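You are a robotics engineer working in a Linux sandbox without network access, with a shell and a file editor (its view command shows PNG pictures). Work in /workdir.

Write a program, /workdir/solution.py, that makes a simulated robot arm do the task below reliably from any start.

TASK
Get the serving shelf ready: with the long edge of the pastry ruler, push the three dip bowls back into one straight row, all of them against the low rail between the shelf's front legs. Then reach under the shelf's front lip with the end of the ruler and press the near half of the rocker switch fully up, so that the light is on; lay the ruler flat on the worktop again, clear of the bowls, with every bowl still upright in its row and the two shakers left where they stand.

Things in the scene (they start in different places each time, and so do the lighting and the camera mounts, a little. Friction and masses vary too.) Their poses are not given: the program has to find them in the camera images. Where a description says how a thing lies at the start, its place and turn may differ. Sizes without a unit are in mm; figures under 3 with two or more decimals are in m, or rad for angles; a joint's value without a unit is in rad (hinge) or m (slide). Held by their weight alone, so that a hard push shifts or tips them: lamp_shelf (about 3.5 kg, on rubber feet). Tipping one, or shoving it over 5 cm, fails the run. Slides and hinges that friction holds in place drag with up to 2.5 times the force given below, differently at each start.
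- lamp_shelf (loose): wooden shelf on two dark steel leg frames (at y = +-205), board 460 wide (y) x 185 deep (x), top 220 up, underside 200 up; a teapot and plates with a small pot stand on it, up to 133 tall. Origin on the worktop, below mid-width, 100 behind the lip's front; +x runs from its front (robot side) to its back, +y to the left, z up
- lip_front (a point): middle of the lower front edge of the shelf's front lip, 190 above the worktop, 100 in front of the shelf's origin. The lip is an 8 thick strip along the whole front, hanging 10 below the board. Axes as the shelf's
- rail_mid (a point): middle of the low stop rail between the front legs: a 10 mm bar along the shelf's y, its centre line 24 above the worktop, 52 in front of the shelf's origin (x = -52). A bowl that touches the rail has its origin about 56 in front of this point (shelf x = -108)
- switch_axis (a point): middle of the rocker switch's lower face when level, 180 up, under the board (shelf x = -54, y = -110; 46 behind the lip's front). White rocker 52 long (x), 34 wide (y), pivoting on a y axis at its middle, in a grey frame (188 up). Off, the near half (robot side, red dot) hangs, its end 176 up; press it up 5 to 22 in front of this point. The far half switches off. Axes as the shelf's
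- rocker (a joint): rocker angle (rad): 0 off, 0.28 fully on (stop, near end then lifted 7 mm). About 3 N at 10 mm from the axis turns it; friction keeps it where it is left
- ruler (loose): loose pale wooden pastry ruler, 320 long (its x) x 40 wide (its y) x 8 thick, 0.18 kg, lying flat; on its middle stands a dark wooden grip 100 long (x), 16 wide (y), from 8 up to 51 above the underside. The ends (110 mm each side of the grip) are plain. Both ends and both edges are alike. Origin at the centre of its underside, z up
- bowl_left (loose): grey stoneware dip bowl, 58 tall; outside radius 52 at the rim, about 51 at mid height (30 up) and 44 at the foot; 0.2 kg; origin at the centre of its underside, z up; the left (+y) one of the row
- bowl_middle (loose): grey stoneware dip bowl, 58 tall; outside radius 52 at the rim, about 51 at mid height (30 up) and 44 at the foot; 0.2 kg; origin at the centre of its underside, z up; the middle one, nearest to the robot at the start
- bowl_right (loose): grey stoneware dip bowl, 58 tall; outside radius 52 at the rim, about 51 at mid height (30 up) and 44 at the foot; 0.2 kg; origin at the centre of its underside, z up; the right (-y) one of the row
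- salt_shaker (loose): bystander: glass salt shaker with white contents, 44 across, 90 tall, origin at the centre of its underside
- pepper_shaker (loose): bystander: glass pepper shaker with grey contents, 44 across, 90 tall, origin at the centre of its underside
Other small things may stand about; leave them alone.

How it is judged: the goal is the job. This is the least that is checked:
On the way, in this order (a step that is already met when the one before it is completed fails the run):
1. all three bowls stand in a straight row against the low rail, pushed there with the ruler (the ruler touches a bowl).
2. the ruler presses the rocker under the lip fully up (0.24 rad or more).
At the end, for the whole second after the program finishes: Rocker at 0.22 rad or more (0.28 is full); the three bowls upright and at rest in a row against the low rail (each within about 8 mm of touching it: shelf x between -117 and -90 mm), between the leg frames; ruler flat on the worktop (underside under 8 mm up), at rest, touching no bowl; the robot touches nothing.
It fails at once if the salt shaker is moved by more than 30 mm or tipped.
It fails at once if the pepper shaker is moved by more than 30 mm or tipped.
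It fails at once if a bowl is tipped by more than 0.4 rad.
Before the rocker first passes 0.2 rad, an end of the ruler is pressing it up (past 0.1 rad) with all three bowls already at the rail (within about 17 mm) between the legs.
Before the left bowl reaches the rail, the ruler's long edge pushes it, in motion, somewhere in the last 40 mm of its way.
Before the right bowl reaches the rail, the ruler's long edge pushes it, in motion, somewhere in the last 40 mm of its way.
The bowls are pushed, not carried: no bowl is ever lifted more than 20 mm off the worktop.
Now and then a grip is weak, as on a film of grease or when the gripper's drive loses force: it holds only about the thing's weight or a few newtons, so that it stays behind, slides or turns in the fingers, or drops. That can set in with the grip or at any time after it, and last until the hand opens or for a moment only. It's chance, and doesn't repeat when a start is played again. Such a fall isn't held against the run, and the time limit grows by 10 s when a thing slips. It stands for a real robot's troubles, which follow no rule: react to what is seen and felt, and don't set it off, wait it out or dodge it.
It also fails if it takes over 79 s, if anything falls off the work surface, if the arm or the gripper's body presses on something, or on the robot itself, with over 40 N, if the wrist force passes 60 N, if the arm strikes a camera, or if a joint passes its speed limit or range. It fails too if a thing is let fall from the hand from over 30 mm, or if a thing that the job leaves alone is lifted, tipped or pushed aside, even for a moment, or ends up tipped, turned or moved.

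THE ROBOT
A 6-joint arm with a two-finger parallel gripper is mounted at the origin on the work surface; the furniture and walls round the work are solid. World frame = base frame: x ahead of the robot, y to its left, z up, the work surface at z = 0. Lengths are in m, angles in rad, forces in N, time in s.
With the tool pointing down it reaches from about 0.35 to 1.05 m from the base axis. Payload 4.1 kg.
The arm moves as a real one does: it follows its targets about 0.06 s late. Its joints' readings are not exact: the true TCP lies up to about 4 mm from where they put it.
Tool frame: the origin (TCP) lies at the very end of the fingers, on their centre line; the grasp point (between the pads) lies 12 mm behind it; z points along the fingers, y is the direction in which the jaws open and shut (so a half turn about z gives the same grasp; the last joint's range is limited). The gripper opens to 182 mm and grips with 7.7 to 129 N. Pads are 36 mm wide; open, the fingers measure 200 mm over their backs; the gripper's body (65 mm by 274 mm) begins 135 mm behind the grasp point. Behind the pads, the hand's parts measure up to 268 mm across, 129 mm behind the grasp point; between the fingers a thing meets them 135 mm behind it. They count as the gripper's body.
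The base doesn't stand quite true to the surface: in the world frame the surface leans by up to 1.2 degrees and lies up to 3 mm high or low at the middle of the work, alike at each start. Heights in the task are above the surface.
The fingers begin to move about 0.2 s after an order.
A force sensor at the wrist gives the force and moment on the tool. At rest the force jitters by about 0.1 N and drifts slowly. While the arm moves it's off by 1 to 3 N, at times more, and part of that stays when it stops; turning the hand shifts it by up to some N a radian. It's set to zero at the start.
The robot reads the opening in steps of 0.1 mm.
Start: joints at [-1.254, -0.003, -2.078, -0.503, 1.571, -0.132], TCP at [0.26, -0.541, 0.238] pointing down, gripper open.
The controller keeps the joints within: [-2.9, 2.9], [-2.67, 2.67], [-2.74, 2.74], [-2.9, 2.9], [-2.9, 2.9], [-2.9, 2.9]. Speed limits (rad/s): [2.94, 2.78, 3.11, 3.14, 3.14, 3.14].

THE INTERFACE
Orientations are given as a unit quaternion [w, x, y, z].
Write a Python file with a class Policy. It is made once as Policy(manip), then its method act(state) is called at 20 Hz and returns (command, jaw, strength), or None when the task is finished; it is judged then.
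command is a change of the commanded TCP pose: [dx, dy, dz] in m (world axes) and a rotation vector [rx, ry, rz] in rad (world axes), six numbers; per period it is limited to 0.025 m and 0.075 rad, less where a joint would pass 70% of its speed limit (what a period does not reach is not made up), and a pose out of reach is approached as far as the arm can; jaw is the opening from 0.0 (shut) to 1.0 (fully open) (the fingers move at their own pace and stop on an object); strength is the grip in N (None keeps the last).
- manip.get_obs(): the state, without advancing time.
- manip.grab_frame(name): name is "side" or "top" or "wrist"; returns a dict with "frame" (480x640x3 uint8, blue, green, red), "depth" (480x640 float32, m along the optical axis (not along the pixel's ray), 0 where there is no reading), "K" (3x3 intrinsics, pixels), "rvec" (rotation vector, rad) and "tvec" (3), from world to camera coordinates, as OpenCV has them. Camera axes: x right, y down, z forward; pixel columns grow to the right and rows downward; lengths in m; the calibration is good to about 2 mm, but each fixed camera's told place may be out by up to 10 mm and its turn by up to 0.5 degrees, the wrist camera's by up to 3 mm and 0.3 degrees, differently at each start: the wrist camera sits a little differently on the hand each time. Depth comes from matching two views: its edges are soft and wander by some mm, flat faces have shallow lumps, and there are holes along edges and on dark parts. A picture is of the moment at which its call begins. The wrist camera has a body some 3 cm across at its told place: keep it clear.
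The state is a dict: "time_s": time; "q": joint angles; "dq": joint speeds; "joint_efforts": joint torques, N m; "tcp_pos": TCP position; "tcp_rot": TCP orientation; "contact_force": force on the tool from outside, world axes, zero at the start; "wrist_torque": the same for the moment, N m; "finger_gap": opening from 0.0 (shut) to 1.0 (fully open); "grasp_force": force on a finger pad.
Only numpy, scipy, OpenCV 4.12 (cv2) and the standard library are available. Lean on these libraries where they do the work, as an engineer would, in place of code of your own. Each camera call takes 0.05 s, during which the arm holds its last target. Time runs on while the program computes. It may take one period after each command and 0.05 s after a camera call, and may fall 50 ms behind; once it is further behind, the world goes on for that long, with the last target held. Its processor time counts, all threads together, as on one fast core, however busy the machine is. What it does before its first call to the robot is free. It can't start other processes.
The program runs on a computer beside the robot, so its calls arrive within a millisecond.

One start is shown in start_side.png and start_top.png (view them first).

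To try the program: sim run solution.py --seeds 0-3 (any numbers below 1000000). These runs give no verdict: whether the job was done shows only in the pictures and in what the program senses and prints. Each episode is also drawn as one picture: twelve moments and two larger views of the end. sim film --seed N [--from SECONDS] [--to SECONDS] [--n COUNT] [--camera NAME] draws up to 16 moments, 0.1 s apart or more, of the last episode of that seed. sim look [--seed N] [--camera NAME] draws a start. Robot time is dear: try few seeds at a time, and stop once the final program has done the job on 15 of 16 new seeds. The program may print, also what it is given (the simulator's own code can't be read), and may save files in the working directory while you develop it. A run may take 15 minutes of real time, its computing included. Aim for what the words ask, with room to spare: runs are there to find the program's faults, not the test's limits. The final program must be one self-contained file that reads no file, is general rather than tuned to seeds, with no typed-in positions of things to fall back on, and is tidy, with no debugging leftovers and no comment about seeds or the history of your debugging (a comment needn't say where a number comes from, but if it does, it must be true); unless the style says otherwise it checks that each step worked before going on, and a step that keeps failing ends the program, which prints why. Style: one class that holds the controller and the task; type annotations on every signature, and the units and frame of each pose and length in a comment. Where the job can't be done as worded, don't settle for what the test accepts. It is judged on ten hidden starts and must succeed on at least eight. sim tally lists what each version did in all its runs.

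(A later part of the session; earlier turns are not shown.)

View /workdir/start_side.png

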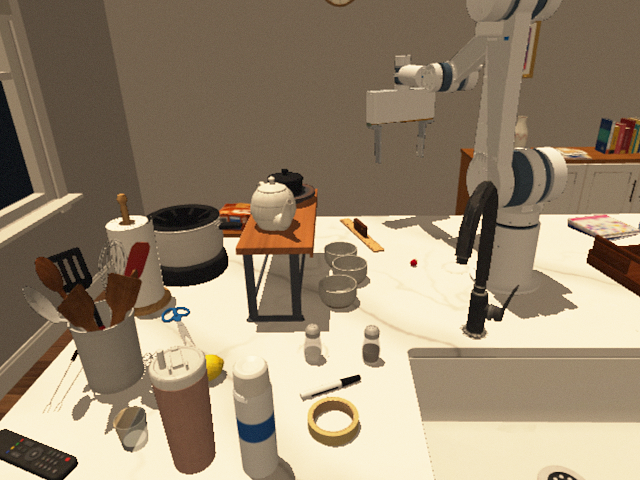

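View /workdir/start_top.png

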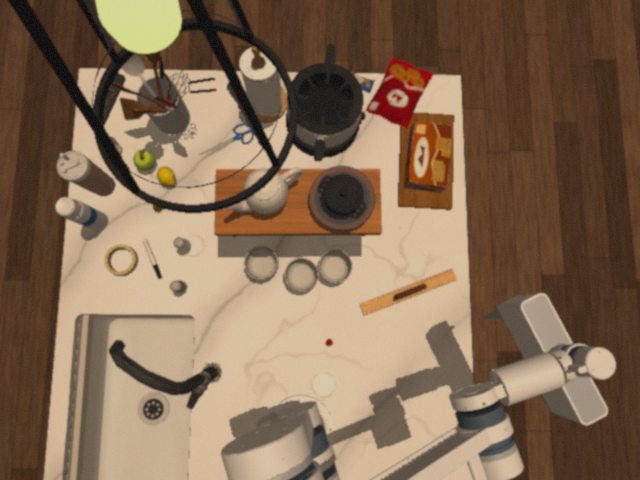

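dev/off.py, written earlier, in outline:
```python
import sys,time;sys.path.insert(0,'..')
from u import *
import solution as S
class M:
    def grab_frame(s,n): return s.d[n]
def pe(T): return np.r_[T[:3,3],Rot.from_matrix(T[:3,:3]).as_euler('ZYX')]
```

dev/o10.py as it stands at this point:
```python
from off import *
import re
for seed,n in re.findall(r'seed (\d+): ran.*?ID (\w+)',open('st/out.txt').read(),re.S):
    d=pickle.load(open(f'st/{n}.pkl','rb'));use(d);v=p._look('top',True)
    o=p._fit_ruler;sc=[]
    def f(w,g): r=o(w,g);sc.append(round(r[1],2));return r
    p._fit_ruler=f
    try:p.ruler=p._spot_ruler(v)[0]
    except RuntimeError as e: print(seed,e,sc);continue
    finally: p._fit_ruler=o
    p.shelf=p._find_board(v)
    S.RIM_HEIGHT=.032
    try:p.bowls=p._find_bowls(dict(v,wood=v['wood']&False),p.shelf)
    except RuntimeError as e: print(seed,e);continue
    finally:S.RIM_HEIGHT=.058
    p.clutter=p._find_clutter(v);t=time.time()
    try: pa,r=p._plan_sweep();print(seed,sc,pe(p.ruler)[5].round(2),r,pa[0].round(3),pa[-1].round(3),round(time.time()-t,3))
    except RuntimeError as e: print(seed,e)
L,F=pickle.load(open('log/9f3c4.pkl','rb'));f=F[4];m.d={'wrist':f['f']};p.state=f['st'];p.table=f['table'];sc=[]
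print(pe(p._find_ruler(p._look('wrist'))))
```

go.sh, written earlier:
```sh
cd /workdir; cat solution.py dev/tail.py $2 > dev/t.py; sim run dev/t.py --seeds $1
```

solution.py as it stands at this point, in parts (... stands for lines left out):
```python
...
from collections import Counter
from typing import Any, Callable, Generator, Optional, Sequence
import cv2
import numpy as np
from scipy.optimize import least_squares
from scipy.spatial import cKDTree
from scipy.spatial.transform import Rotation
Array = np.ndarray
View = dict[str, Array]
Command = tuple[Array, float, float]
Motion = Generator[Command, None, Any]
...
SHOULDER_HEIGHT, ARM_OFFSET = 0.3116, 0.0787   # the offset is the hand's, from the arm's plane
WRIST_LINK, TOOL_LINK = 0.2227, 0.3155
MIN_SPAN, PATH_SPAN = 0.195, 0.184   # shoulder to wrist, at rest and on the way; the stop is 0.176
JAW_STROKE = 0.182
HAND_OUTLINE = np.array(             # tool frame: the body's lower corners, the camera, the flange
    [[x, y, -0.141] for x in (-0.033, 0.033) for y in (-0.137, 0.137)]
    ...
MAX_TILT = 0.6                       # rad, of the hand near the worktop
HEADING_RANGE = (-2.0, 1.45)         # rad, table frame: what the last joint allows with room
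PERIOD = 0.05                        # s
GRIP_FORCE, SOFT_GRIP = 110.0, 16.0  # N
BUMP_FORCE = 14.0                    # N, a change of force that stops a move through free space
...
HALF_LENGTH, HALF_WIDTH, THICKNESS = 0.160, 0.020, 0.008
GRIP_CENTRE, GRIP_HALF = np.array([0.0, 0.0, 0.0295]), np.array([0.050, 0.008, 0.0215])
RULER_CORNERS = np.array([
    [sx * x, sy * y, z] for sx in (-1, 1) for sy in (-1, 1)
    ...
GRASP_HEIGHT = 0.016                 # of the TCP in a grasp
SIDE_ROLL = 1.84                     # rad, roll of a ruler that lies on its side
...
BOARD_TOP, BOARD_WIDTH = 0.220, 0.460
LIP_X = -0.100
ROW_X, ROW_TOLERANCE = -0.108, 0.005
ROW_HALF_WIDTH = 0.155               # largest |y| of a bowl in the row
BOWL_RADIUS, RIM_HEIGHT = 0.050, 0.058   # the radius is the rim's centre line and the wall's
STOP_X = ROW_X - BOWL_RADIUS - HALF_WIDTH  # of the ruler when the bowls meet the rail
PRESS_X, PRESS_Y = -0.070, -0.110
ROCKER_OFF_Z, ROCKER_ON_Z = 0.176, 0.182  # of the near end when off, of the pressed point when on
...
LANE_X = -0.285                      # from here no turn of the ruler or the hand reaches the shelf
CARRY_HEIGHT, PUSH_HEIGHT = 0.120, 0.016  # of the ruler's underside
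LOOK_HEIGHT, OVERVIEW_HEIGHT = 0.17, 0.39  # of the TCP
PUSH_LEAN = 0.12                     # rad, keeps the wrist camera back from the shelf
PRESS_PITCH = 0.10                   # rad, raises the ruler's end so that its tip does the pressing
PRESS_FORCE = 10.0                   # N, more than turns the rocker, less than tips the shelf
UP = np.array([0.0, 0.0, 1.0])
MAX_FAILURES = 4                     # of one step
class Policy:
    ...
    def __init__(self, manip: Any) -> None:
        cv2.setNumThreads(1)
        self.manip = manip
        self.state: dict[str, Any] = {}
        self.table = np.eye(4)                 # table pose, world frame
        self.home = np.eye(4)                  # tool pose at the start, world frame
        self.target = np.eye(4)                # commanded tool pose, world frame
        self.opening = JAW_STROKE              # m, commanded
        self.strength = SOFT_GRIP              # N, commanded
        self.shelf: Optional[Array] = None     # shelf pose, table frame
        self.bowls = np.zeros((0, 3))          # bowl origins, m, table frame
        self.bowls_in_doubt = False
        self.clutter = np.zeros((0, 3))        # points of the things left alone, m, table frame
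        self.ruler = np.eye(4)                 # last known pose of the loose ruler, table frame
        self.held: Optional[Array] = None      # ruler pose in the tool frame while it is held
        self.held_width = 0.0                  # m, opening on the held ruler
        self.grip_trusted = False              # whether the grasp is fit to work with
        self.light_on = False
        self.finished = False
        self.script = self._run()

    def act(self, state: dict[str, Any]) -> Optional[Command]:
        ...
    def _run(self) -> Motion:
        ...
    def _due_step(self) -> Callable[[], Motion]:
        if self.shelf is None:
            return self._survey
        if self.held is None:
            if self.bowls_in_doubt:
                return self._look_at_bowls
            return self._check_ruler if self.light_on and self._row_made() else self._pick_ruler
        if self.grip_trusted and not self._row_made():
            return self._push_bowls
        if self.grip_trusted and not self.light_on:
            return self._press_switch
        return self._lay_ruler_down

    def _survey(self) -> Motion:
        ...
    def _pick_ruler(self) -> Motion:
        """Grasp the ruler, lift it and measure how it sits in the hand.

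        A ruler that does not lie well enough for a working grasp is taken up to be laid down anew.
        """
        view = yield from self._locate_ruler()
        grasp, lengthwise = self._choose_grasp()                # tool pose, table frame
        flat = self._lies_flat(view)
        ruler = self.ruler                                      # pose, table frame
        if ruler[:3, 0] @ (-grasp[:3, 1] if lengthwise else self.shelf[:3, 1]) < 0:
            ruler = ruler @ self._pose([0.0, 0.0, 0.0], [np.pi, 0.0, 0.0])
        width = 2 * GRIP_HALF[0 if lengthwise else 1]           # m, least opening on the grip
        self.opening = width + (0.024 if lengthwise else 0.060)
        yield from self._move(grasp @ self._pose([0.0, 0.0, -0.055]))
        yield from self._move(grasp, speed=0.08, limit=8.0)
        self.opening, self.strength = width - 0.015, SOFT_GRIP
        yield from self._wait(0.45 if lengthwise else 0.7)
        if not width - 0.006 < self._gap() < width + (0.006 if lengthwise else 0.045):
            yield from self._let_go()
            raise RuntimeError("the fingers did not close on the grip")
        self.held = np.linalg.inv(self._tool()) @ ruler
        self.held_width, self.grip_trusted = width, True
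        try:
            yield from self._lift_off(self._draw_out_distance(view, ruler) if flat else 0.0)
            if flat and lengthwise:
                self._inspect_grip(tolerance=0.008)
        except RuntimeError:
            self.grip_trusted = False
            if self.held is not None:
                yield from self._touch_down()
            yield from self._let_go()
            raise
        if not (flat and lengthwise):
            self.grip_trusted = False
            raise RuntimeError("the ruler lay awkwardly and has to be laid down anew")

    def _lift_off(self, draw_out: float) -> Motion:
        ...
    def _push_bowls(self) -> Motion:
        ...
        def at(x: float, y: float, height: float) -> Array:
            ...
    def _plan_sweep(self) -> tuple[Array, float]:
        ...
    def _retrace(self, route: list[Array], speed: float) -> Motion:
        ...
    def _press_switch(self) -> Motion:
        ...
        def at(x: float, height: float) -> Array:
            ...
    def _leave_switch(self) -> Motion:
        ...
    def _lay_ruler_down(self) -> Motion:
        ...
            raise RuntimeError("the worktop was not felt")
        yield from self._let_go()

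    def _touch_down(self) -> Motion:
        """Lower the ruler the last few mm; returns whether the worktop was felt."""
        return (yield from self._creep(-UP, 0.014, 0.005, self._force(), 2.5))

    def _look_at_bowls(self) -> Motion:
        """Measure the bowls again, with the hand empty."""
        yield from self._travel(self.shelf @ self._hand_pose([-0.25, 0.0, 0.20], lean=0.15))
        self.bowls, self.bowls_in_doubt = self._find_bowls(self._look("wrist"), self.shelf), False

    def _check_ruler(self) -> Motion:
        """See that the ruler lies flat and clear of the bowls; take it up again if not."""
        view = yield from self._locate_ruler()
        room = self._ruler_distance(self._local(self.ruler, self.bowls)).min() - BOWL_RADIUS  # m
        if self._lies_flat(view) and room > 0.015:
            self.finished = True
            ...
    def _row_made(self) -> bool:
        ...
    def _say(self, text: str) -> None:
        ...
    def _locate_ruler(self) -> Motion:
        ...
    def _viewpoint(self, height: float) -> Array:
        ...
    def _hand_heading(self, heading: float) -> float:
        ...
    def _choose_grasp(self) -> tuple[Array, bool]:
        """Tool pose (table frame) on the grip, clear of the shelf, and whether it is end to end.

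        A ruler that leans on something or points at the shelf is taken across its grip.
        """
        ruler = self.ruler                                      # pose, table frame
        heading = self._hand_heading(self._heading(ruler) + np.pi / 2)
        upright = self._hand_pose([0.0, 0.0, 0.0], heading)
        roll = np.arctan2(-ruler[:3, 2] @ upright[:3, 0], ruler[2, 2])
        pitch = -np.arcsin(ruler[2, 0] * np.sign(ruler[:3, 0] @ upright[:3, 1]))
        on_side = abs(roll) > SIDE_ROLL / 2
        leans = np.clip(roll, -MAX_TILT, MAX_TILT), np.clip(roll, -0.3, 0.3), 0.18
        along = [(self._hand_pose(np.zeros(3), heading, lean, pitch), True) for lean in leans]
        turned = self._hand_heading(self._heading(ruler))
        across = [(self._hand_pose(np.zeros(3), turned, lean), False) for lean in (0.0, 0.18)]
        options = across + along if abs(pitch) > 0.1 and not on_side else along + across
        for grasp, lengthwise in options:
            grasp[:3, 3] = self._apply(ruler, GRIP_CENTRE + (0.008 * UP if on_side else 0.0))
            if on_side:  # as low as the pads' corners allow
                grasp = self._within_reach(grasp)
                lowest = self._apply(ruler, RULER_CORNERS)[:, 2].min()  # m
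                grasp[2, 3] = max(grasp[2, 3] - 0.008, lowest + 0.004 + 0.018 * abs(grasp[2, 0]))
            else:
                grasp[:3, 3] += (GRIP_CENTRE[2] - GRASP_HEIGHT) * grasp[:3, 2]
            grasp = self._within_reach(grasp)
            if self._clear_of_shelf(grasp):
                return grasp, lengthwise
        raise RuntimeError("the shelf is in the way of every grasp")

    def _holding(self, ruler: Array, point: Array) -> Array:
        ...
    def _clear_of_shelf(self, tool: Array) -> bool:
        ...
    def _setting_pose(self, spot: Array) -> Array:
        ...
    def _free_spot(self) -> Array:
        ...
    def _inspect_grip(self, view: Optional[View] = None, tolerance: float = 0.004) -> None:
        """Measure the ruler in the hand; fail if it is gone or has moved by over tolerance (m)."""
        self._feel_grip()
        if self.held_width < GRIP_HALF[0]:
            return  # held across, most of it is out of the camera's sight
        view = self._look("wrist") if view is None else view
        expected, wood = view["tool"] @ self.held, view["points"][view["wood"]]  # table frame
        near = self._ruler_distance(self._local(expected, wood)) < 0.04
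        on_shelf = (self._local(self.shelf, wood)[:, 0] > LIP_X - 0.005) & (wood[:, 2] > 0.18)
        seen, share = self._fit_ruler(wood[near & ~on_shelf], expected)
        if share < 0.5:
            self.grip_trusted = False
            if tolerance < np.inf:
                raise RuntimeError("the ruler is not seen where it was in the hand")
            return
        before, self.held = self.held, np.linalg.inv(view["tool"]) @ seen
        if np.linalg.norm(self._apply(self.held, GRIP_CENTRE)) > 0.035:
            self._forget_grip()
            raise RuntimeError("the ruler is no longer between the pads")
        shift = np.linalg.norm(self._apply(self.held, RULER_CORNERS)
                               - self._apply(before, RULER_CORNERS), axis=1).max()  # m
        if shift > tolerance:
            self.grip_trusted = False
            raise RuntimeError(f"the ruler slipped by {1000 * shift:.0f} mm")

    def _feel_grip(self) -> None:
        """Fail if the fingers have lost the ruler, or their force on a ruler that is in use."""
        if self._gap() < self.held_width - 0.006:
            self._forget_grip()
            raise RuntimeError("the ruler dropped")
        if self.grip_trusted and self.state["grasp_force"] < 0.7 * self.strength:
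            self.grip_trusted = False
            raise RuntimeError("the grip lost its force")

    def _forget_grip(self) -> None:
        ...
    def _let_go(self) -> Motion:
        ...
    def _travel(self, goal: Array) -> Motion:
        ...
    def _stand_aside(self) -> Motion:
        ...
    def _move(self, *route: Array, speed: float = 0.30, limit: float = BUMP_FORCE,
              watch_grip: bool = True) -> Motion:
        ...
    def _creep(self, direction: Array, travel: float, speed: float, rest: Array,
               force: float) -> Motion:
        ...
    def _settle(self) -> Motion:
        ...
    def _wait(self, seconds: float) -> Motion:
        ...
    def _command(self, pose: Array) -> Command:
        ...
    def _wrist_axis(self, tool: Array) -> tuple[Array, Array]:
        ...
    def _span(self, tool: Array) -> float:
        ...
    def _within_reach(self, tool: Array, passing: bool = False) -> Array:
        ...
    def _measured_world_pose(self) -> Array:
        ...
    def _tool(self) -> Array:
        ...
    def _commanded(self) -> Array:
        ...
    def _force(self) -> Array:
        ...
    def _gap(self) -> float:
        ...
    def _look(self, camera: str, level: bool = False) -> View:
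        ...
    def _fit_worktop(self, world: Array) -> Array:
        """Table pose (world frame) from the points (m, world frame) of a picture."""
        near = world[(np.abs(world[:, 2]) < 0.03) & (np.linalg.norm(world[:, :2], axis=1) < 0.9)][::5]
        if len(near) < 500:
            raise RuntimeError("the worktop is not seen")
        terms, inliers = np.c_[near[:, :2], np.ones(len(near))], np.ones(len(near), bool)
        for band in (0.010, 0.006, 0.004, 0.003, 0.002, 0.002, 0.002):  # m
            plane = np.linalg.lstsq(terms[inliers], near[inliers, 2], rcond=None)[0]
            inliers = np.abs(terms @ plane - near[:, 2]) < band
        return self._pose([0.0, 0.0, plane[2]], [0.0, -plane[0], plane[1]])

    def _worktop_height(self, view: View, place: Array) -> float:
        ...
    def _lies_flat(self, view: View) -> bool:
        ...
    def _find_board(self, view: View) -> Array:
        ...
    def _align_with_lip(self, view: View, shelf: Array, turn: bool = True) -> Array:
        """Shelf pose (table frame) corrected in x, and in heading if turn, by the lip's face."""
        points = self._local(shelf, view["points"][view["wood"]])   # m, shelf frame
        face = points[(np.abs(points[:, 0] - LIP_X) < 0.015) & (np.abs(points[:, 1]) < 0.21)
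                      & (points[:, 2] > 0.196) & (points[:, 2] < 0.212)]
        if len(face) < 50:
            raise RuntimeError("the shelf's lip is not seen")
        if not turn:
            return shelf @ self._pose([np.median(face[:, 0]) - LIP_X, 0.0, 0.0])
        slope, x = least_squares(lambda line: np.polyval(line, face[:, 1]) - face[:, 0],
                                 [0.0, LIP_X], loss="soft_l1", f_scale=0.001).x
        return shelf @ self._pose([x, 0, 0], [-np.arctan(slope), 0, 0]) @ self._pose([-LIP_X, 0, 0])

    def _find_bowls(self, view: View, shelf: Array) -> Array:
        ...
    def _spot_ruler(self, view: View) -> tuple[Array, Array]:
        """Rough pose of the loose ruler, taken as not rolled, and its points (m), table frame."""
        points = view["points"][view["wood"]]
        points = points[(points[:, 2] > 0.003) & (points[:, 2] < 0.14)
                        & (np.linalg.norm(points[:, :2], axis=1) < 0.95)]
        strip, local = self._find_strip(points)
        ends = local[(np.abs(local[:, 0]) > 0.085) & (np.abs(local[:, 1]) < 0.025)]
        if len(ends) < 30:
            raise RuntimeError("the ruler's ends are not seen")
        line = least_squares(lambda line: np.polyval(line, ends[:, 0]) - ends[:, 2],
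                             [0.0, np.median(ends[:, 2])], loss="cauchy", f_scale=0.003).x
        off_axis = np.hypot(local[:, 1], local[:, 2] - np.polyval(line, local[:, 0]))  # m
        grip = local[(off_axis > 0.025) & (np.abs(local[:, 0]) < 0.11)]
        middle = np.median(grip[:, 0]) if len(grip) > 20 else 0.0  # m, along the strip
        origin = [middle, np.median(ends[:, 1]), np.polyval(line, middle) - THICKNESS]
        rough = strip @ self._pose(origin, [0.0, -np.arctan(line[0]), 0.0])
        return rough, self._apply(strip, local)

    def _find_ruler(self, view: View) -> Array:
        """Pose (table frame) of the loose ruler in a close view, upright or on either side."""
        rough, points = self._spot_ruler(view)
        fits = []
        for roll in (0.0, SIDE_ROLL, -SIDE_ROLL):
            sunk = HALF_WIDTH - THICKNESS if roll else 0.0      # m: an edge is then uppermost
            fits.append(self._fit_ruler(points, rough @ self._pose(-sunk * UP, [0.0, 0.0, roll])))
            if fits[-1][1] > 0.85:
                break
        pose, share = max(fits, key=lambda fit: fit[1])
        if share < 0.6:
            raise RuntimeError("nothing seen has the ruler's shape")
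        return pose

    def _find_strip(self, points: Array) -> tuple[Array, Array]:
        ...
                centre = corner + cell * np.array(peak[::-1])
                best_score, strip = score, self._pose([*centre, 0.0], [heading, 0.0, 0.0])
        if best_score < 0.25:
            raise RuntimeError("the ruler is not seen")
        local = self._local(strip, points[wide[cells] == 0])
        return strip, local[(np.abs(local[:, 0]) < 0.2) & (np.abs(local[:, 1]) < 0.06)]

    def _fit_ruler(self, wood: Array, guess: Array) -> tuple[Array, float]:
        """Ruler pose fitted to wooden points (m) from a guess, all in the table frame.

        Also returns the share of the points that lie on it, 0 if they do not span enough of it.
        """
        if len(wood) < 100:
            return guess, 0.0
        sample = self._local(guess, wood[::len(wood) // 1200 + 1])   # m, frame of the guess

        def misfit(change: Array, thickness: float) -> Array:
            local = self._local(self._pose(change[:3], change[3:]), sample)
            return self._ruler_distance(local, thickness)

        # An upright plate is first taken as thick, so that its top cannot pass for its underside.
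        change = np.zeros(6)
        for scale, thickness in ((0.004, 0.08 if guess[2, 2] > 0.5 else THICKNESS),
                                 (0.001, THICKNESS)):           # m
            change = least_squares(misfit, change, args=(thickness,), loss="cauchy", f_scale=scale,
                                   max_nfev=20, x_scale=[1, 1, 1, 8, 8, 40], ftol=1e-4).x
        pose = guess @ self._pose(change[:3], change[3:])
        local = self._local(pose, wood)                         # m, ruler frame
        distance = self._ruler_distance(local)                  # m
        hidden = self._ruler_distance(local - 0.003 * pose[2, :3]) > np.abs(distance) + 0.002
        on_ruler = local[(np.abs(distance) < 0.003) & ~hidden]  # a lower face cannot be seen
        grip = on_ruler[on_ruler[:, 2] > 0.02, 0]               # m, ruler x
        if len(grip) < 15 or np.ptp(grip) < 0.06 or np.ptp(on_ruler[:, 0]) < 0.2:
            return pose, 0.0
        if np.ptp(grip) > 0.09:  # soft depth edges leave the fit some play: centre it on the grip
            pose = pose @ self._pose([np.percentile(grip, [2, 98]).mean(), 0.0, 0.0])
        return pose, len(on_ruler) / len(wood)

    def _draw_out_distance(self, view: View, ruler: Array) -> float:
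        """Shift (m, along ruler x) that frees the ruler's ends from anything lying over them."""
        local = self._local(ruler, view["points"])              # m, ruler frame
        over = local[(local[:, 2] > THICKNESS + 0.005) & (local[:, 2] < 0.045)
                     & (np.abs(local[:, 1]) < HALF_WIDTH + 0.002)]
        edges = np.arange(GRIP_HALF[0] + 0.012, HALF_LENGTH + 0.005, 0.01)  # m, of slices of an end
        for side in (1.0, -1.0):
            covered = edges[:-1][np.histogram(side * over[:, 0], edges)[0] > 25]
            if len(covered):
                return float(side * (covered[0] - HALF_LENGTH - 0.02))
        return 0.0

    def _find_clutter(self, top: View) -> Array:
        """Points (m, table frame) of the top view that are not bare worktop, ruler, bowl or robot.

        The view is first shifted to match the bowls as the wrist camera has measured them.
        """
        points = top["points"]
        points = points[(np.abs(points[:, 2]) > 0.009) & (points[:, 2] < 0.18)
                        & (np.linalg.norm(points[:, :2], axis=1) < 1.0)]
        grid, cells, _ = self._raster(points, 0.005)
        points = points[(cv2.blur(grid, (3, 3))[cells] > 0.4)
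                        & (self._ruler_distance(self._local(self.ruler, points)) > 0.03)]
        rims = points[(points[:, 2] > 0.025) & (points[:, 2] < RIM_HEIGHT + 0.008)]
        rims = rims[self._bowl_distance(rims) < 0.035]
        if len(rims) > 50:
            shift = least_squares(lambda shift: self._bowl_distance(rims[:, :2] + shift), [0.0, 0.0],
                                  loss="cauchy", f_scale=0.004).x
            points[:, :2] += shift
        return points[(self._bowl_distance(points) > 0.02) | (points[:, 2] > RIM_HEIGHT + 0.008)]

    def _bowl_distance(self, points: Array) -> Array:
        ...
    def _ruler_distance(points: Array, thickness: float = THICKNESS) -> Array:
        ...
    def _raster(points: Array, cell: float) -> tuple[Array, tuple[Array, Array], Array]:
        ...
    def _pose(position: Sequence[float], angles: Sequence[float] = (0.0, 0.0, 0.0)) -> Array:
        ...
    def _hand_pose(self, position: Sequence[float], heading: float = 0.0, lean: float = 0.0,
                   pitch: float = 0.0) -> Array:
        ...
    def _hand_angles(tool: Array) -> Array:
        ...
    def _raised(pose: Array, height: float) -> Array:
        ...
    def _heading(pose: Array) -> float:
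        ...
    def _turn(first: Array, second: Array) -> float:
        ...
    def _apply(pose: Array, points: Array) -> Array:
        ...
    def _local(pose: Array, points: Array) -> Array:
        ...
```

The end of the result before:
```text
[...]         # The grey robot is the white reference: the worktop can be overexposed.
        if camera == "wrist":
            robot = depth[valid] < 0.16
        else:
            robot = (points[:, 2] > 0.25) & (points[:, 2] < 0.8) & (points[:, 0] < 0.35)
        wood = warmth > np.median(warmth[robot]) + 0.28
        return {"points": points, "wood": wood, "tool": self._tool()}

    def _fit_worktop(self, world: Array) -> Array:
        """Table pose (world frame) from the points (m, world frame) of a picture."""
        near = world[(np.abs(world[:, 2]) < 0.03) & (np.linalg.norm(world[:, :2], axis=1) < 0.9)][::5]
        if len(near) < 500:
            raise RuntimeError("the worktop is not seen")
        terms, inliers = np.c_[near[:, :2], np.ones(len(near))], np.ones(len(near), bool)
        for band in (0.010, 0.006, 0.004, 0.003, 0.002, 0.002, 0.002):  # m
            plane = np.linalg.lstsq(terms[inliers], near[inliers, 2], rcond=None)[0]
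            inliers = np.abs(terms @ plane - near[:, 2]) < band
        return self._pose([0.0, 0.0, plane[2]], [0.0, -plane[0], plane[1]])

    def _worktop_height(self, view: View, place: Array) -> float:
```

```bash
cd /workdir; python3 - <<'E'
s=open('solution.py').read()
def rep(a,b,n=1):
    global s
    assert s.count(a)==n,(s.count(a),a)
    s=s.replace(a,b)
rep('''            if self._clear_of_shelf(grasp):
''','''            skewed = lengthwise and not on_side and abs(grasp[:3, 1] @ ruler[:3, 0]) < np.cos(0.03)
            if self._clear_of_shelf(grasp) and not skewed:
''')
rep('''        flat = self._lies_flat(view)
''','''        flat = self._lies_flat(view)
        workable = flat and lengthwise and -grasp[2, 2] > np.cos(0.25)
''')
rep("            if flat and lengthwise:\n","            if workable:\n")
rep("if not (flat and lengthwise):","if not workable:")
rep('''        expected, wood = view["tool"] @ self.held, view["points"][view["wood"]]  # table frame
        near = self._ruler_distance(self._local(expected, wood)) < 0.04
        on_shelf = (self._local(self.shelf, wood)[:, 0] > LIP_X - 0.005) & (wood[:, 2] > 0.18)
        seen, share = self._fit_ruler(wood[near & ~on_shelf], expected)
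        if share < 0.5:
''','''        wood = view["points"][view["wood"]]                     # m, table frame
        wood = wood[(self._local(self.shelf, wood)[:, 0] < LIP_X - 0.005) | (wood[:, 2] < 0.18)]
        for swing in (0.0, 0.8, -0.8):                          # rad, about the jaws' axis
            guess = view["tool"] @ self._pose(np.zeros(3), [0.0, swing, 0.0]) @ self.held
            near = self._ruler_distance(self._local(guess, wood)) < 0.04
            seen, share = self._fit_ruler(wood[near], guess)
            if share > 0.55:
                break
        else:
''')
rep('''        near = world[(np.abs(world[:, 2]) < 0.03) & (np.linalg.norm(world[:, :2], axis=1) < 0.9)][::5]
''','''        near = world[::5]
        near = near[(np.abs(near[:, 2]) < 0.03) & (np.linalg.norm(near[:, :2], axis=1) < 0.9)]
''')
rep('''            shift = least_squares(lambda shift: self._bowl_distance(rims[:, :2] + shift), [0.0, 0.0],
                                  loss="cauchy", f_scale=0.004).x
            points[:, :2] += shift
''','''            points[:, :2] += least_squares(lambda shift: self._bowl_distance(rims[:, :2] + shift),
                                           [0.0, 0.0], loss="cauchy", f_scale=0.004).x
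''')
rep('''        self.held_width = 0.0                  # m, opening on the held ruler''','''        self.held_width = 0.0                  # m, of the grip between the pads''')
open('solution.py','w').write(s)
E
cd dev; cat > o12.py <<'E'
from off import *
import glob
sh=[]
for n in glob.glob('log/*.pkl'):
    L,F=pickle.load(open(n,'rb'))
    for f in F:
        if f['held'] is not None and abs(f['st']['finger_gap']*182-99.4)<1 and f['name']=='wrist':
            m.d={'wrist':f['f']};p.state=f['st'];p.table=f['table'];p.shelf=f['shelf'];p.held=f['held'];p.held_width=.1;p.grip_trusted=False;p.bowls=np.zeros((3,3))
            o=p._fit_ruler;sc=[]
            def g(w,q): r=o(w,q);sc.append(round(r[1],2));return r
            p._fit_ruler=g;p._inspect_grip(tolerance=np.inf);p._fit_ruler=o;sh.append((sc[0],n,round(f['st']['time_s']),f['step']))
print(len(sh),sorted(sh)[:8])
E
python3 o12.py; cd ..; sim run solution.py --seeds 100-107
```

```text
192 [(0.84, 'log/9f3c4.pkl', 19, '_lay_ruler_down'), (0.84, 'log/9f3c4.pkl', 22, '_lay_ruler_down'), (0.92, 'log/0a881.pkl', 9, '_pick_ruler'), (0.93, 'log/6a4fd.pkl', 11, '_pick_ruler'), (0.93, 'log/cf116.pkl', 12, '_pick_ruler'), (0.93, 'log/d9f98.pkl', 11, '_pick_ruler'), (0.95, 'log/3ef9d.pkl', 11, '_pick_ruler'), (0.95, 'log/45577.pkl', 11, '_pick_ruler')]
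seed 100: ran (67.88 s, 0.12 s of it while the program computed)
  peaks (forces smoothed over 0.04 s; joint_speed as a share of its limit): {'wrist_N': 8.35, 'joint_speed': 0.45}
  printed:
     19.6 s  bowls in a row, the farthest 1.9 mm from the rail
     21.8 s  press switch: the ruler slipped by 6 mm
     35.8 s  press switch: the ruler slipped by 6 mm
     52.5 s  press switch: the ruler slipped by 6 mm
     66.5 s  press switch: the ruler slipped by 5 mm
     66.5 s  giving up: 'press switch' failed 4 times
seed 101: ran (36.88 s, 0.23 s of it while the program computed)
  peaks (forces smoothed over 0.04 s; joint_speed as a share of its limit): {'wrist_N': 13.13, 'joint_speed': 0.45}
  printed:
     18.8 s  bowls in a row, the farthest 1.3 mm from the rail
     27.3 s  rocker pressed to its stop, 183.3 mm up
     35.5 s  done: bowls in a row, switch pressed on, ruler laid down
seed 102: ran (37.73 s, 0.13 s of it while the program computed)
  peaks (forces smoothed over 0.04 s; joint_speed as a share of its limit): {'wrist_N': 12.84, 'joint_speed': 0.47}
  printed:
     19.1 s  bowls in a row, the farthest 1.6 mm from the rail
     27.6 s  rocker pressed to its stop, 182.9 mm up
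     36.4 s  done: bowls in a row, switch pressed on, ruler laid down
seed 103: ran (67.47 s, 0.12 s of it while the program computed)
  peaks (forces smoothed over 0.04 s; joint_speed as a share of its limit): {'wrist_N': 12.59, 'joint_speed': 0.44}
  printed:
     17.3 s  bowls in a row, the farthest 1.2 mm from the rail
     22.1 s  press switch: the ruler slipped by 5 mm
     36.7 s  press switch: the ruler slipped by 7 mm
     57.6 s  rocker pressed to its stop, 183.9 mm up
     66.1 s  done: bowls in a row, switch pressed on, ruler laid down
seed 104: ran (37.1 s, 0.1 s of it while the program computed)
  peaks (forces smoothed over 0.04 s; joint_speed as a share of its limit): {'wrist_N': 13.09, 'joint_speed': 0.41}
  printed:
     19.1 s  bowls in a row, the farthest 1.6 mm from the rail
     27.6 s  rocker pressed to its stop, 183.3 mm up
     35.8 s  done: bowls in a row, switch pressed on, ruler laid down
seed 105: ran (37.29 s, 0.09 s of it while the program computed)
  peaks (forces smoothed over 0.04 s; joint_speed as a share of its limit): {'wrist_N': 13.46, 'joint_speed': 0.45}
  printed:
     18.3 s  bowls in a row, the farthest 1.2 mm from the rail
     26.9 s  rocker pressed to its stop, 183.0 mm up
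     35.9 s  done: bowls in a row, switch pressed on, ruler laid down
seed 106: ran (77.16 s, 0.11 s of it while the program computed)
  peaks (forces smoothed over 0.04 s; joint_speed as a share of its limit): {'wrist_N': 13.2, 'joint_speed': 0.46}
  printed:
     13.1 s  push bowls: the grip lost its force
     26.7 s  pick ruler: the grip lost its force
     41.9 s  bowls in a row, the farthest 1.6 mm from the rail
     46.6 s  press switch: the ruler slipped by 5 mm
     67.2 s  rocker pressed to its stop, 183.4 mm up
     75.8 s  done: bowls in a row, switch pressed on, ruler laid down
seed 107: ran (36.0 s, 0.1 s of it while the program computed)
  peaks (forces smoothed over 0.04 s; joint_speed as a share of its limit): {'wrist_N': 13.66, 'joint_speed': 0.46}
  printed:
     17.8 s  bowls in a row, the farthest 2.6 mm from the rail
     26.2 s  rocker pressed to its stop, 182.8 mm up
     34.6 s  done: bowls in a row, switch pressed on, ruler laid down
seed 100 drawn, picture: /workdir/pics/film_70_100.png
seed 101 drawn, picture: /workdir/pics/film_70_101.png
seed 102 drawn, picture: /workdir/pics/film_70_102.png
seed 103 drawn, picture: /workdir/pics/film_70_103.png
seed 104 drawn, picture: /workdir/pics/film_70_104.png
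seed 105 drawn, picture: /workdir/pics/film_70_105.png
seed 106 drawn, picture: /workdir/pics/film_70_106.png
seed 107 drawn, picture: /workdir/pics/film_70_107.png
8 run
```

```bash
cd /workdir; cat > dev/stop.py <<'E'
    def _lay_ruler_down(s):
        s.finished=True
        yield from s._wait(.05)
E
bash dev/go.sh 100 dev/stop.py | tee dev/o.txt; bash dev/go.sh 103 dev/stop.py | tee -a dev/o.txt; cd dev; N=$(grep -o 'log/[0-9a-f]*' o.txt | cut -d/ -f2); cat > o13.py <<'E'
from off import *
ims=[]
for n in sys.argv[1:]:
    L,F=pickle.load(open(f'log/{n}.pkl','rb'))
    for f in F[3:]:
        if f['held'] is None: continue
        m.d={'wrist':f['f']};p.state=f['st'];p.table=f['table'];p.shelf=f['shelf'];p.held=f['held'];p.held_width=.1;p.grip_trusted=False;p.bowls=np.zeros((3,3))
        v=p._look('wrist');p._inspect_grip(v,tolerance=np.inf)
        P=p._local(v['tool']@p.held,v['points']);k=(abs(p._ruler_distance(P))<.003)&(P[:,2]>.02);g=P[k&v['wood']]
        print(n,round(f['st']['time_s'],1),pe(p.held),len(g),(k&(abs(P[:,0])<.047)).sum(),np.percentile(g[:,0],[0,2,98,100]))
    ims.append(np.hstack([F[-1]['f']['frame'],hcol(F[-1]['f'],.1,.25)]))
cv2.imwrite('a.png',np.vstack(ims))
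E
python3 o13.py $N
```

View /workdir/dev/a.png

```text
seed 100: ran (23.22 s, 0.07 s of it while the program computed)
  peaks (forces smoothed over 0.04 s; joint_speed as a share of its limit): {'wrist_N': 7.98, 'joint_speed': 0.34}
  printed:
    0.0 _survey 
    3.0 _pick_ruler ('shelf', array([ 0.7355,  0.0848, -0.1104]), 'bowls', array([-0.141,  0.121, -0.201, -0.006, -0.154, -0.118]), 'ruler', array([ 0.532 , -0.4018,  0.6284]))
    9.3 _push_bowls [ 0.     -0.0001  0.0157 -1.5706  0.0003  3.1402]
       sweep room 0.018 y 0.001 0.001
       creep True mm 4.8 0.0 -1.0 -1.0 -0.3 0.3 0.3 0.6 0.3 0.7 0.2 0.4 1.4 3.2 5.2 6.8
     19.6 s  bowls in a row, the farthest 1.9 mm from the rail
    19.6 _press_switch [-0.1097  0.1197 -0.1099 -0.0074 -0.1098 -0.1206]
     21.8 s  press switch: the ruler slipped by 6 mm
    21.8 _lay_ruler_down [-0.     -0.0048  0.0156 -1.5716  0.0007 -3.1408]
     21.9 s  done: bowls in a row, switch pressed on, ruler laid down
    /workdir/dev/log/70f2f.pkl min q3 -2.631 max q6 1.51
    bowls [-0.1097  0.1197 -0.1099 -0.0074 -0.1098 -0.1206] ruler [-0.1423 -0.4886  0.0017  0.708   0.0014 -0.0048]
seed 100 drawn, picture: /workdir/pics/film_71_100.png
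1 run
seed 103: ran (27.45 s, 0.1 s of it while the program computed)
  peaks (forces smoothed over 0.04 s; joint_speed as a share of its limit): {'wrist_N': 12.66, 'joint_speed': 0.34}
  printed:
    0.0 _survey 
    2.6 _pick_ruler ('shelf', array([ 0.6884, -0.0462,  0.0863]), 'bowls', array([-0.159, -0.11 , -0.145,  0.112, -0.201, -0.   ]), 'ruler', array([ 0.4035, -0.2846,  0.2094]))
    7.8 _push_bowls [ 0.001   0.002   0.0166 -1.5737  0.0009  3.1396]
       sweep room 0.018 y 0.001 0.001
       creep True mm 6.2 0.0 -0.4 -0.3 1.1 1.0 0.9 1.1 1.0 1.1 0.5 0.6 0.9 1.0 1.2 2.4 4.3 5.9 7.3
     17.3 s  bowls in a row, the farthest 1.4 mm from the rail
    17.3 _press_switch [-0.1088 -0.1112 -0.109   0.1094 -0.1094  0.    ]
       lip shift -0.001
       creep True mm 11.0 -0.1 0.1 -0.2 0.2 -0.0 -0.1 -0.3 -0.1 -0.3 0.8 1.5 1.8 1.9 1.8 1.8 2.0 2.3 2.1 2.2 1.8 2.3 2.2 2.0 2.1 2.0 2.2 3.8 5.1 6.6 8.0 10.4
       tip [-0.0717 -0.1103  0.1843] wh -0.0008
     26.1 s  rocker pressed to its stop, 183.9 mm up
    26.1 _lay_ruler_down [ 0.0009  0.0013  0.0165 -1.5748  0.0007  3.1406]
     26.1 s  done: bowls in a row, switch pressed on, ruler laid down
    /workdir/dev/log/d38e6.pkl min q3 -2.692 max q6 0.93
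    bowls [-0.1088 -0.1112 -0.109   0.1094 -0.1094  0.    ] ruler [-0.3058 -0.2299 -0.0005  0.1442 -0.0017 -0.0023]
seed 103 drawn, picture: /workdir/pics/film_72_103.png
1 run
70f2f 9.3 [ 0.     -0.0001  0.0157 -1.5706  0.0003  3.1402] 898 2300 [-0.0478 -0.0462  0.0462  0.0477]
70f2f 12.7 [ 0.0002  0.0008  0.0157 -1.5706  0.0006 -3.1413] 2243 2271 [-0.0484 -0.0457  0.0457  0.0487]
70f2f 19.6 [ 0.0001  0.0009  0.0157 -1.57    0.0005  3.1413] 2268 2292 [-0.0483 -0.0456  0.0456  0.0486]
70f2f 21.8 [-0.     -0.0048  0.0156 -1.5716  0.0007 -3.1408] 194 2285 [-0.0525 -0.0428  0.0428  0.0429]
d38e6 7.8 [ 0.001   0.002   0.0166 -1.5737  0.0009  3.1396] 1503 2270 [-0.0483 -0.0462  0.0462  0.0485]
d38e6 10.1 [ 0.0011  0.0019  0.0166 -1.5734  0.0009  3.1392] 1846 2264 [-0.0485 -0.0458  0.0458  0.0483]
d38e6 17.3 [ 0.0009  0.0021  0.0166 -1.5738  0.0008  3.1395] 1264 2255 [-0.0485 -0.0461  0.0461  0.0483]
d38e6 19.5 [ 0.0008  0.0003  0.0166 -1.5718  0.0008  3.138 ] 504 2259 [-0.0485 -0.0455  0.0455  0.0465]
d38e6 20.6 [ 0.0008 -0.0034  0.0166 -1.5722  0.0008  3.1394] 674 2231 [-0.0521 -0.0417  0.0417  0.0428]
d38e6 26.1 [ 0.0009  0.0013  0.0165 -1.5748  0.0007  3.1406] 560 2242 [-0.0486 -0.0464  0.0464  0.0473]
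```

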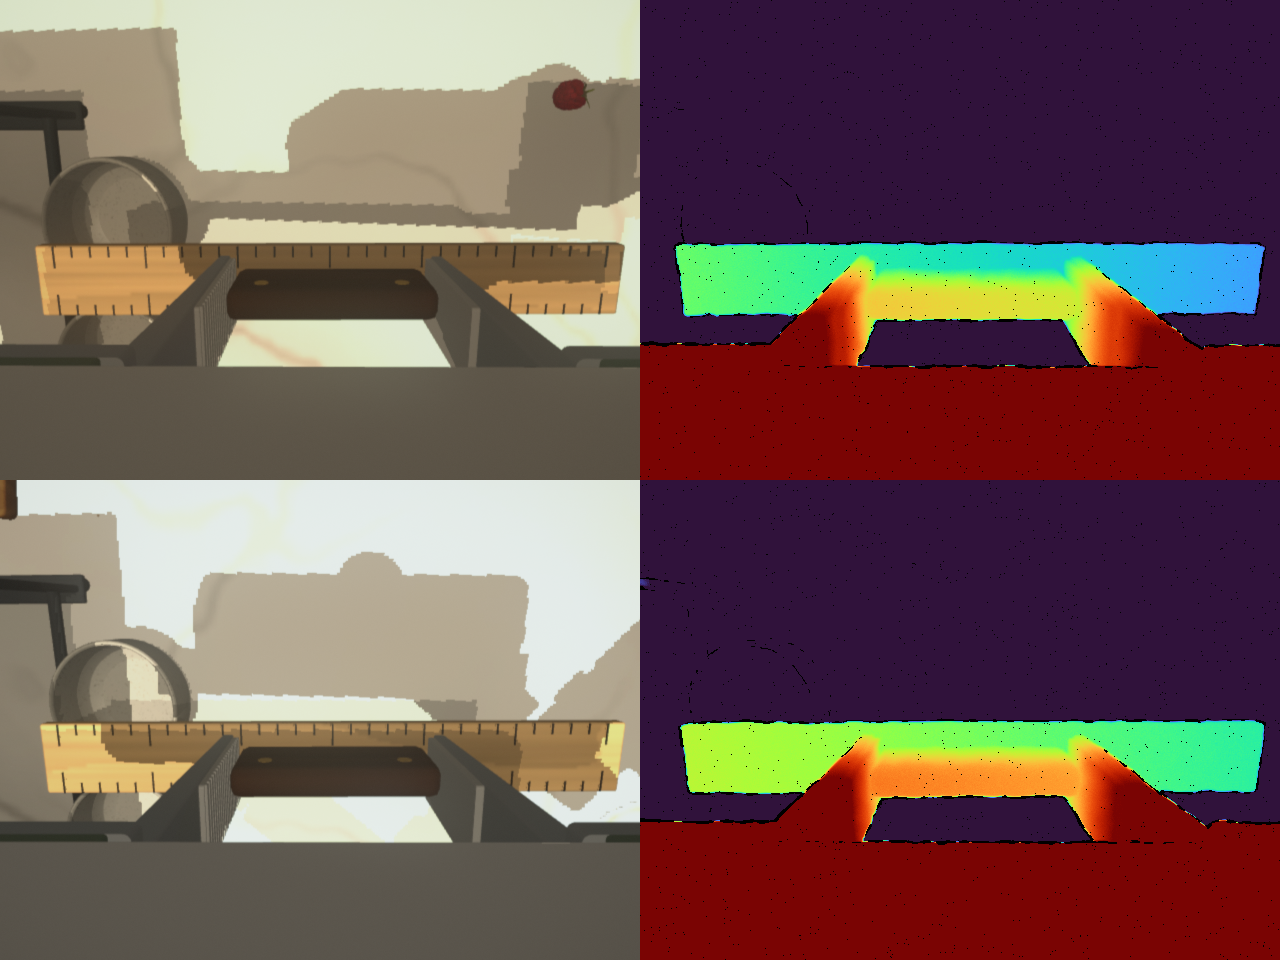

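```bash
cd /workdir; python3 - <<'E'
s=open('solution.py').read()
def rep(a,b,n=1):
    global s
    assert s.count(a)==n,(s.count(a),a)
    s=s.replace(a,b)
def cut(a,b,new):
    global s
    i=s.index(a);j=s.index(b,i);s=s[:i]+new+s[j:]
cut("        off_axis = np.hypot","        origin = [middle",'''        # In shadow the dark grip loses its colour, so it is found by its height alone.
        x, y, z = self._local(strip, view["points"]).T          # m, strip frame
        rise = z - np.polyval(line, x)                          # m, above the ends
        grip = x[(np.abs(x) < 0.11) & (np.abs(y) < 0.016) & (rise > 0.025) & (rise < 0.055)]
        if len(grip) < 40:  # on its side
            grip = local[(np.abs(local[:, 0]) < 0.11) & (np.abs(local[:, 1]) > 0.025), 0]
        middle = np.percentile(grip, [5, 95]).mean() if len(grip) >= 40 else 0.0  # m, strip x
''')
rep('''            fits.append(self._fit_ruler(points, rough @ self._pose(-sunk * UP, [0.0, 0.0, roll])))
''','''            guess = rough @ self._pose(-sunk * UP, [0.0, 0.0, roll])
            fits.append(self._fit_ruler(view, points, guess))
''')
cut("    def _fit_ruler","        def misfit",'''    def _fit_ruler(self, view: View, wood: Array, guess: Array) -> tuple[Array, float]:
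        """Ruler pose fitted from a guess to wooden points (m) and to the view's points at the grip.

        All are in the table frame. Also returns the share of the points that lie on the ruler,
        0 if they do not span enough of it.
        """
        if len(wood) < 100:
            return guess, 0.0
        dull = view["points"][~view["wood"] & (view["points"][:, 2] > 0.008)]
        from_grip = np.abs(self._local(guess, dull) - GRIP_CENTRE) - GRIP_HALF  # m, ruler axes
        points = np.vstack([wood, dull[np.all(from_grip < [-0.004, 0.010, 0.010], axis=1)]])
        sample = self._local(guess, points[::len(points) // 1200 + 1])  # m, frame of the guess

''')
rep("        local = self._local(pose, wood)                         # m, ruler frame","        local = self._local(pose, points)                       # m, ruler frame")
cut("        if np.ptp(grip) > 0.09","    def _draw_out",'''        return pose, len(on_ruler) / len(points)

''')
rep("self._fit_ruler(wood[near], guess)","self._fit_ruler(view, wood[near], guess)")
rep('''        before, self.held = self.held, np.linalg.inv(view["tool"]) @ seen
''','''        before, self.held = self.held, np.linalg.inv(view["tool"]) @ seen
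        self.held[1, 3] = before[1, 3]  # the pads leave it no way to slide along itself
''')
rep('''            if workable:
                self._inspect_grip(tolerance=0.008)
''','''            if workable:
                view = self._look("wrist")
                self._inspect_grip(view, tolerance=0.008)
                self._centre_in_hand(view)
''')
rep('''    def _feel_grip(''','''    def _centre_in_hand(self, view: View) -> None:
        """Place the held ruler along itself as the camera sees it, if both of its ends show."""
        x, y, z = self._local(view["tool"] @ self.held, view["points"][view["wood"]]).T  # m, ruler
        top = x[(np.abs(x) < HALF_LENGTH + 0.01) & (np.abs(y) < 0.015)
                & (np.abs(z - THICKNESS) < 0.002)]
        if len(top) > 100 and abs(np.ptp(top) - 2 * HALF_LENGTH) < 0.008:
            self.held = self.held @ self._pose([np.percentile(top, [0.5, 99.5]).mean(), 0.0, 0.0])
        else:
            self.held[1, 3] = 0.0

    def _feel_grip(''')
rep('''        points = self._local(shelf, view["points"][view["wood"]])   # m, shelf frame''','''        points = self._local(shelf, view["points"])             # m, shelf frame''')
rep('''        self.held = np.linalg.inv(self._tool()) @ ruler
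''','''        self.held = np.linalg.inv(self._tool()) @ ruler
        if lengthwise:
            self.held[1, 3] = 0.0  # closing has centred it
''')
rep('''        else:
            self.held[1, 3] = 0.0

''','''
''')
open('solution.py','w').write(s)
E
cd dev; cat > o12.py <<'E'
from off import *
import glob
for n in glob.glob('log/*.pkl'):
    L,F=pickle.load(open(n,'rb'));sh=[];cen=[];mx=[];loose=[];prev=None;pl=[];bw=[];lip=[]
    for f in F[2:]:
        if f['name']!='wrist':continue
        m.d={'wrist':f['f']};p.state=f['st'];p.table=f['table'];p.shelf=f['shelf'];v=p._look('wrist')
        o=p._fit_ruler;sc=[]
        def g(*a): r=o(*a);sc.append(round(r[1],2));return r
        p._fit_ruler=g
        if f['held'] is not None and abs(f['st']['finger_gap']*182-99.4)<1:
            p.held=f['held'].copy();p.held[1,3]=0;p.held_width=.1;p.grip_trusted=False;p.bowls=np.zeros((3,3))
            p._inspect_grip(v,tolerance=np.inf);sh.append(sc[0]);h=p.held.copy()
            if f['step']=='_pick_ruler': p._centre_in_hand(v);cen.append(round(1000*p.held[1,3],1))
            elif prev is not None: mx.append(np.linalg.norm(p._apply(h,S.RULER_CORNERS)-p._apply(prev,S.RULER_CORNERS),axis=1).max())
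            prev=h
            P=p._local(v['tool']@h,v['points']);k=(abs(P[:,2]-.008)<.002)&(abs(P[:,1])<.017)&(abs(P[:,0])>.075)&(abs(P[:,0])<.15)
            if k.any():pl.append(v['wood'][k].mean())
            if f['step']=='_press_switch':
                try:lip.append(round(1000*p._local(p.shelf,p._align_with_lip(v,p.shelf,False)[:3,3])[0],1))
                except RuntimeError:pass
        elif f['held'] is None and f['step'] in('_pick_ruler','_check_ruler'):
            r=p._find_ruler(v);P=p._local(r,v['points']);q=P[(abs(P[:,0])<.07)&(abs(P[:,1])<.009)&(P[:,2]>.035)&(P[:,2]<.055),0]
            loose.append((max(sc),round(1000*np.percentile(q,[2,98]).mean(),1)))
        elif f['step']=='_look_at_bowls':
            P=p._local(p.shelf,v['points']);k=(abs(P[:,2]-.058)<.005)&(P[:,0]>-.17)&(P[:,0]<-.05)&(abs(P[:,1])<.18);bw.append(round(v['wood'][k].mean(),2))
        p._fit_ruler=o
    print(n[4:9],'share',min(sh),'cen',*cen,'| shift',round(1000*max(mx+[0]),1),'plate',round(min(pl),2),'bowlwood',*bw,'lip',*lip,'loose',*[f'{a}/{b}' for a,b in loose])
E
python3 o12.py; python3 o10.py 2>&1 | grep -c 0.018
```

```text
f2994 share 0.98 cen 1.1 | shift 0.3 plate 1.0 bowlwood lip 1.5 loose 0.98/0.7 0.99/-1.0
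d38e6 share 0.98 cen 2.2 | shift 0.5 plate 1.0 bowlwood lip -1.0 loose 0.99/-0.0
8a3e5 share 0.98 cen 1.0 0.8 | shift 0.6 plate 0.99 bowlwood 0.18 0.0 0.0 lip -2.1 -2.1 loose 0.99/0.3 0.97/-2.0 0.99/1.7 0.98/1.8
e0f2d share 0.98 cen 0.7 | shift 0.6 plate 1.0 bowlwood 0.0 lip -0.6 loose 0.97/-0.7 0.99/1.7
30
Traceback (most recent call last):
  File "/workdir/dev/o12.py", line 23, in <module>
    r=p._find_ruler(v);P=p._local(r,v['points']);q=P[(abs(P[:,0])<.07)&(abs(P[:,1])<.009)&(P[:,2]>.035)&(P[:,2]<.055),0]
  File "/workdir/dev/../solution.py", line 854, in _find_ruler
    raise RuntimeError("nothing seen has the ruler's shape")
RuntimeError: nothing seen has the ruler's shape
```

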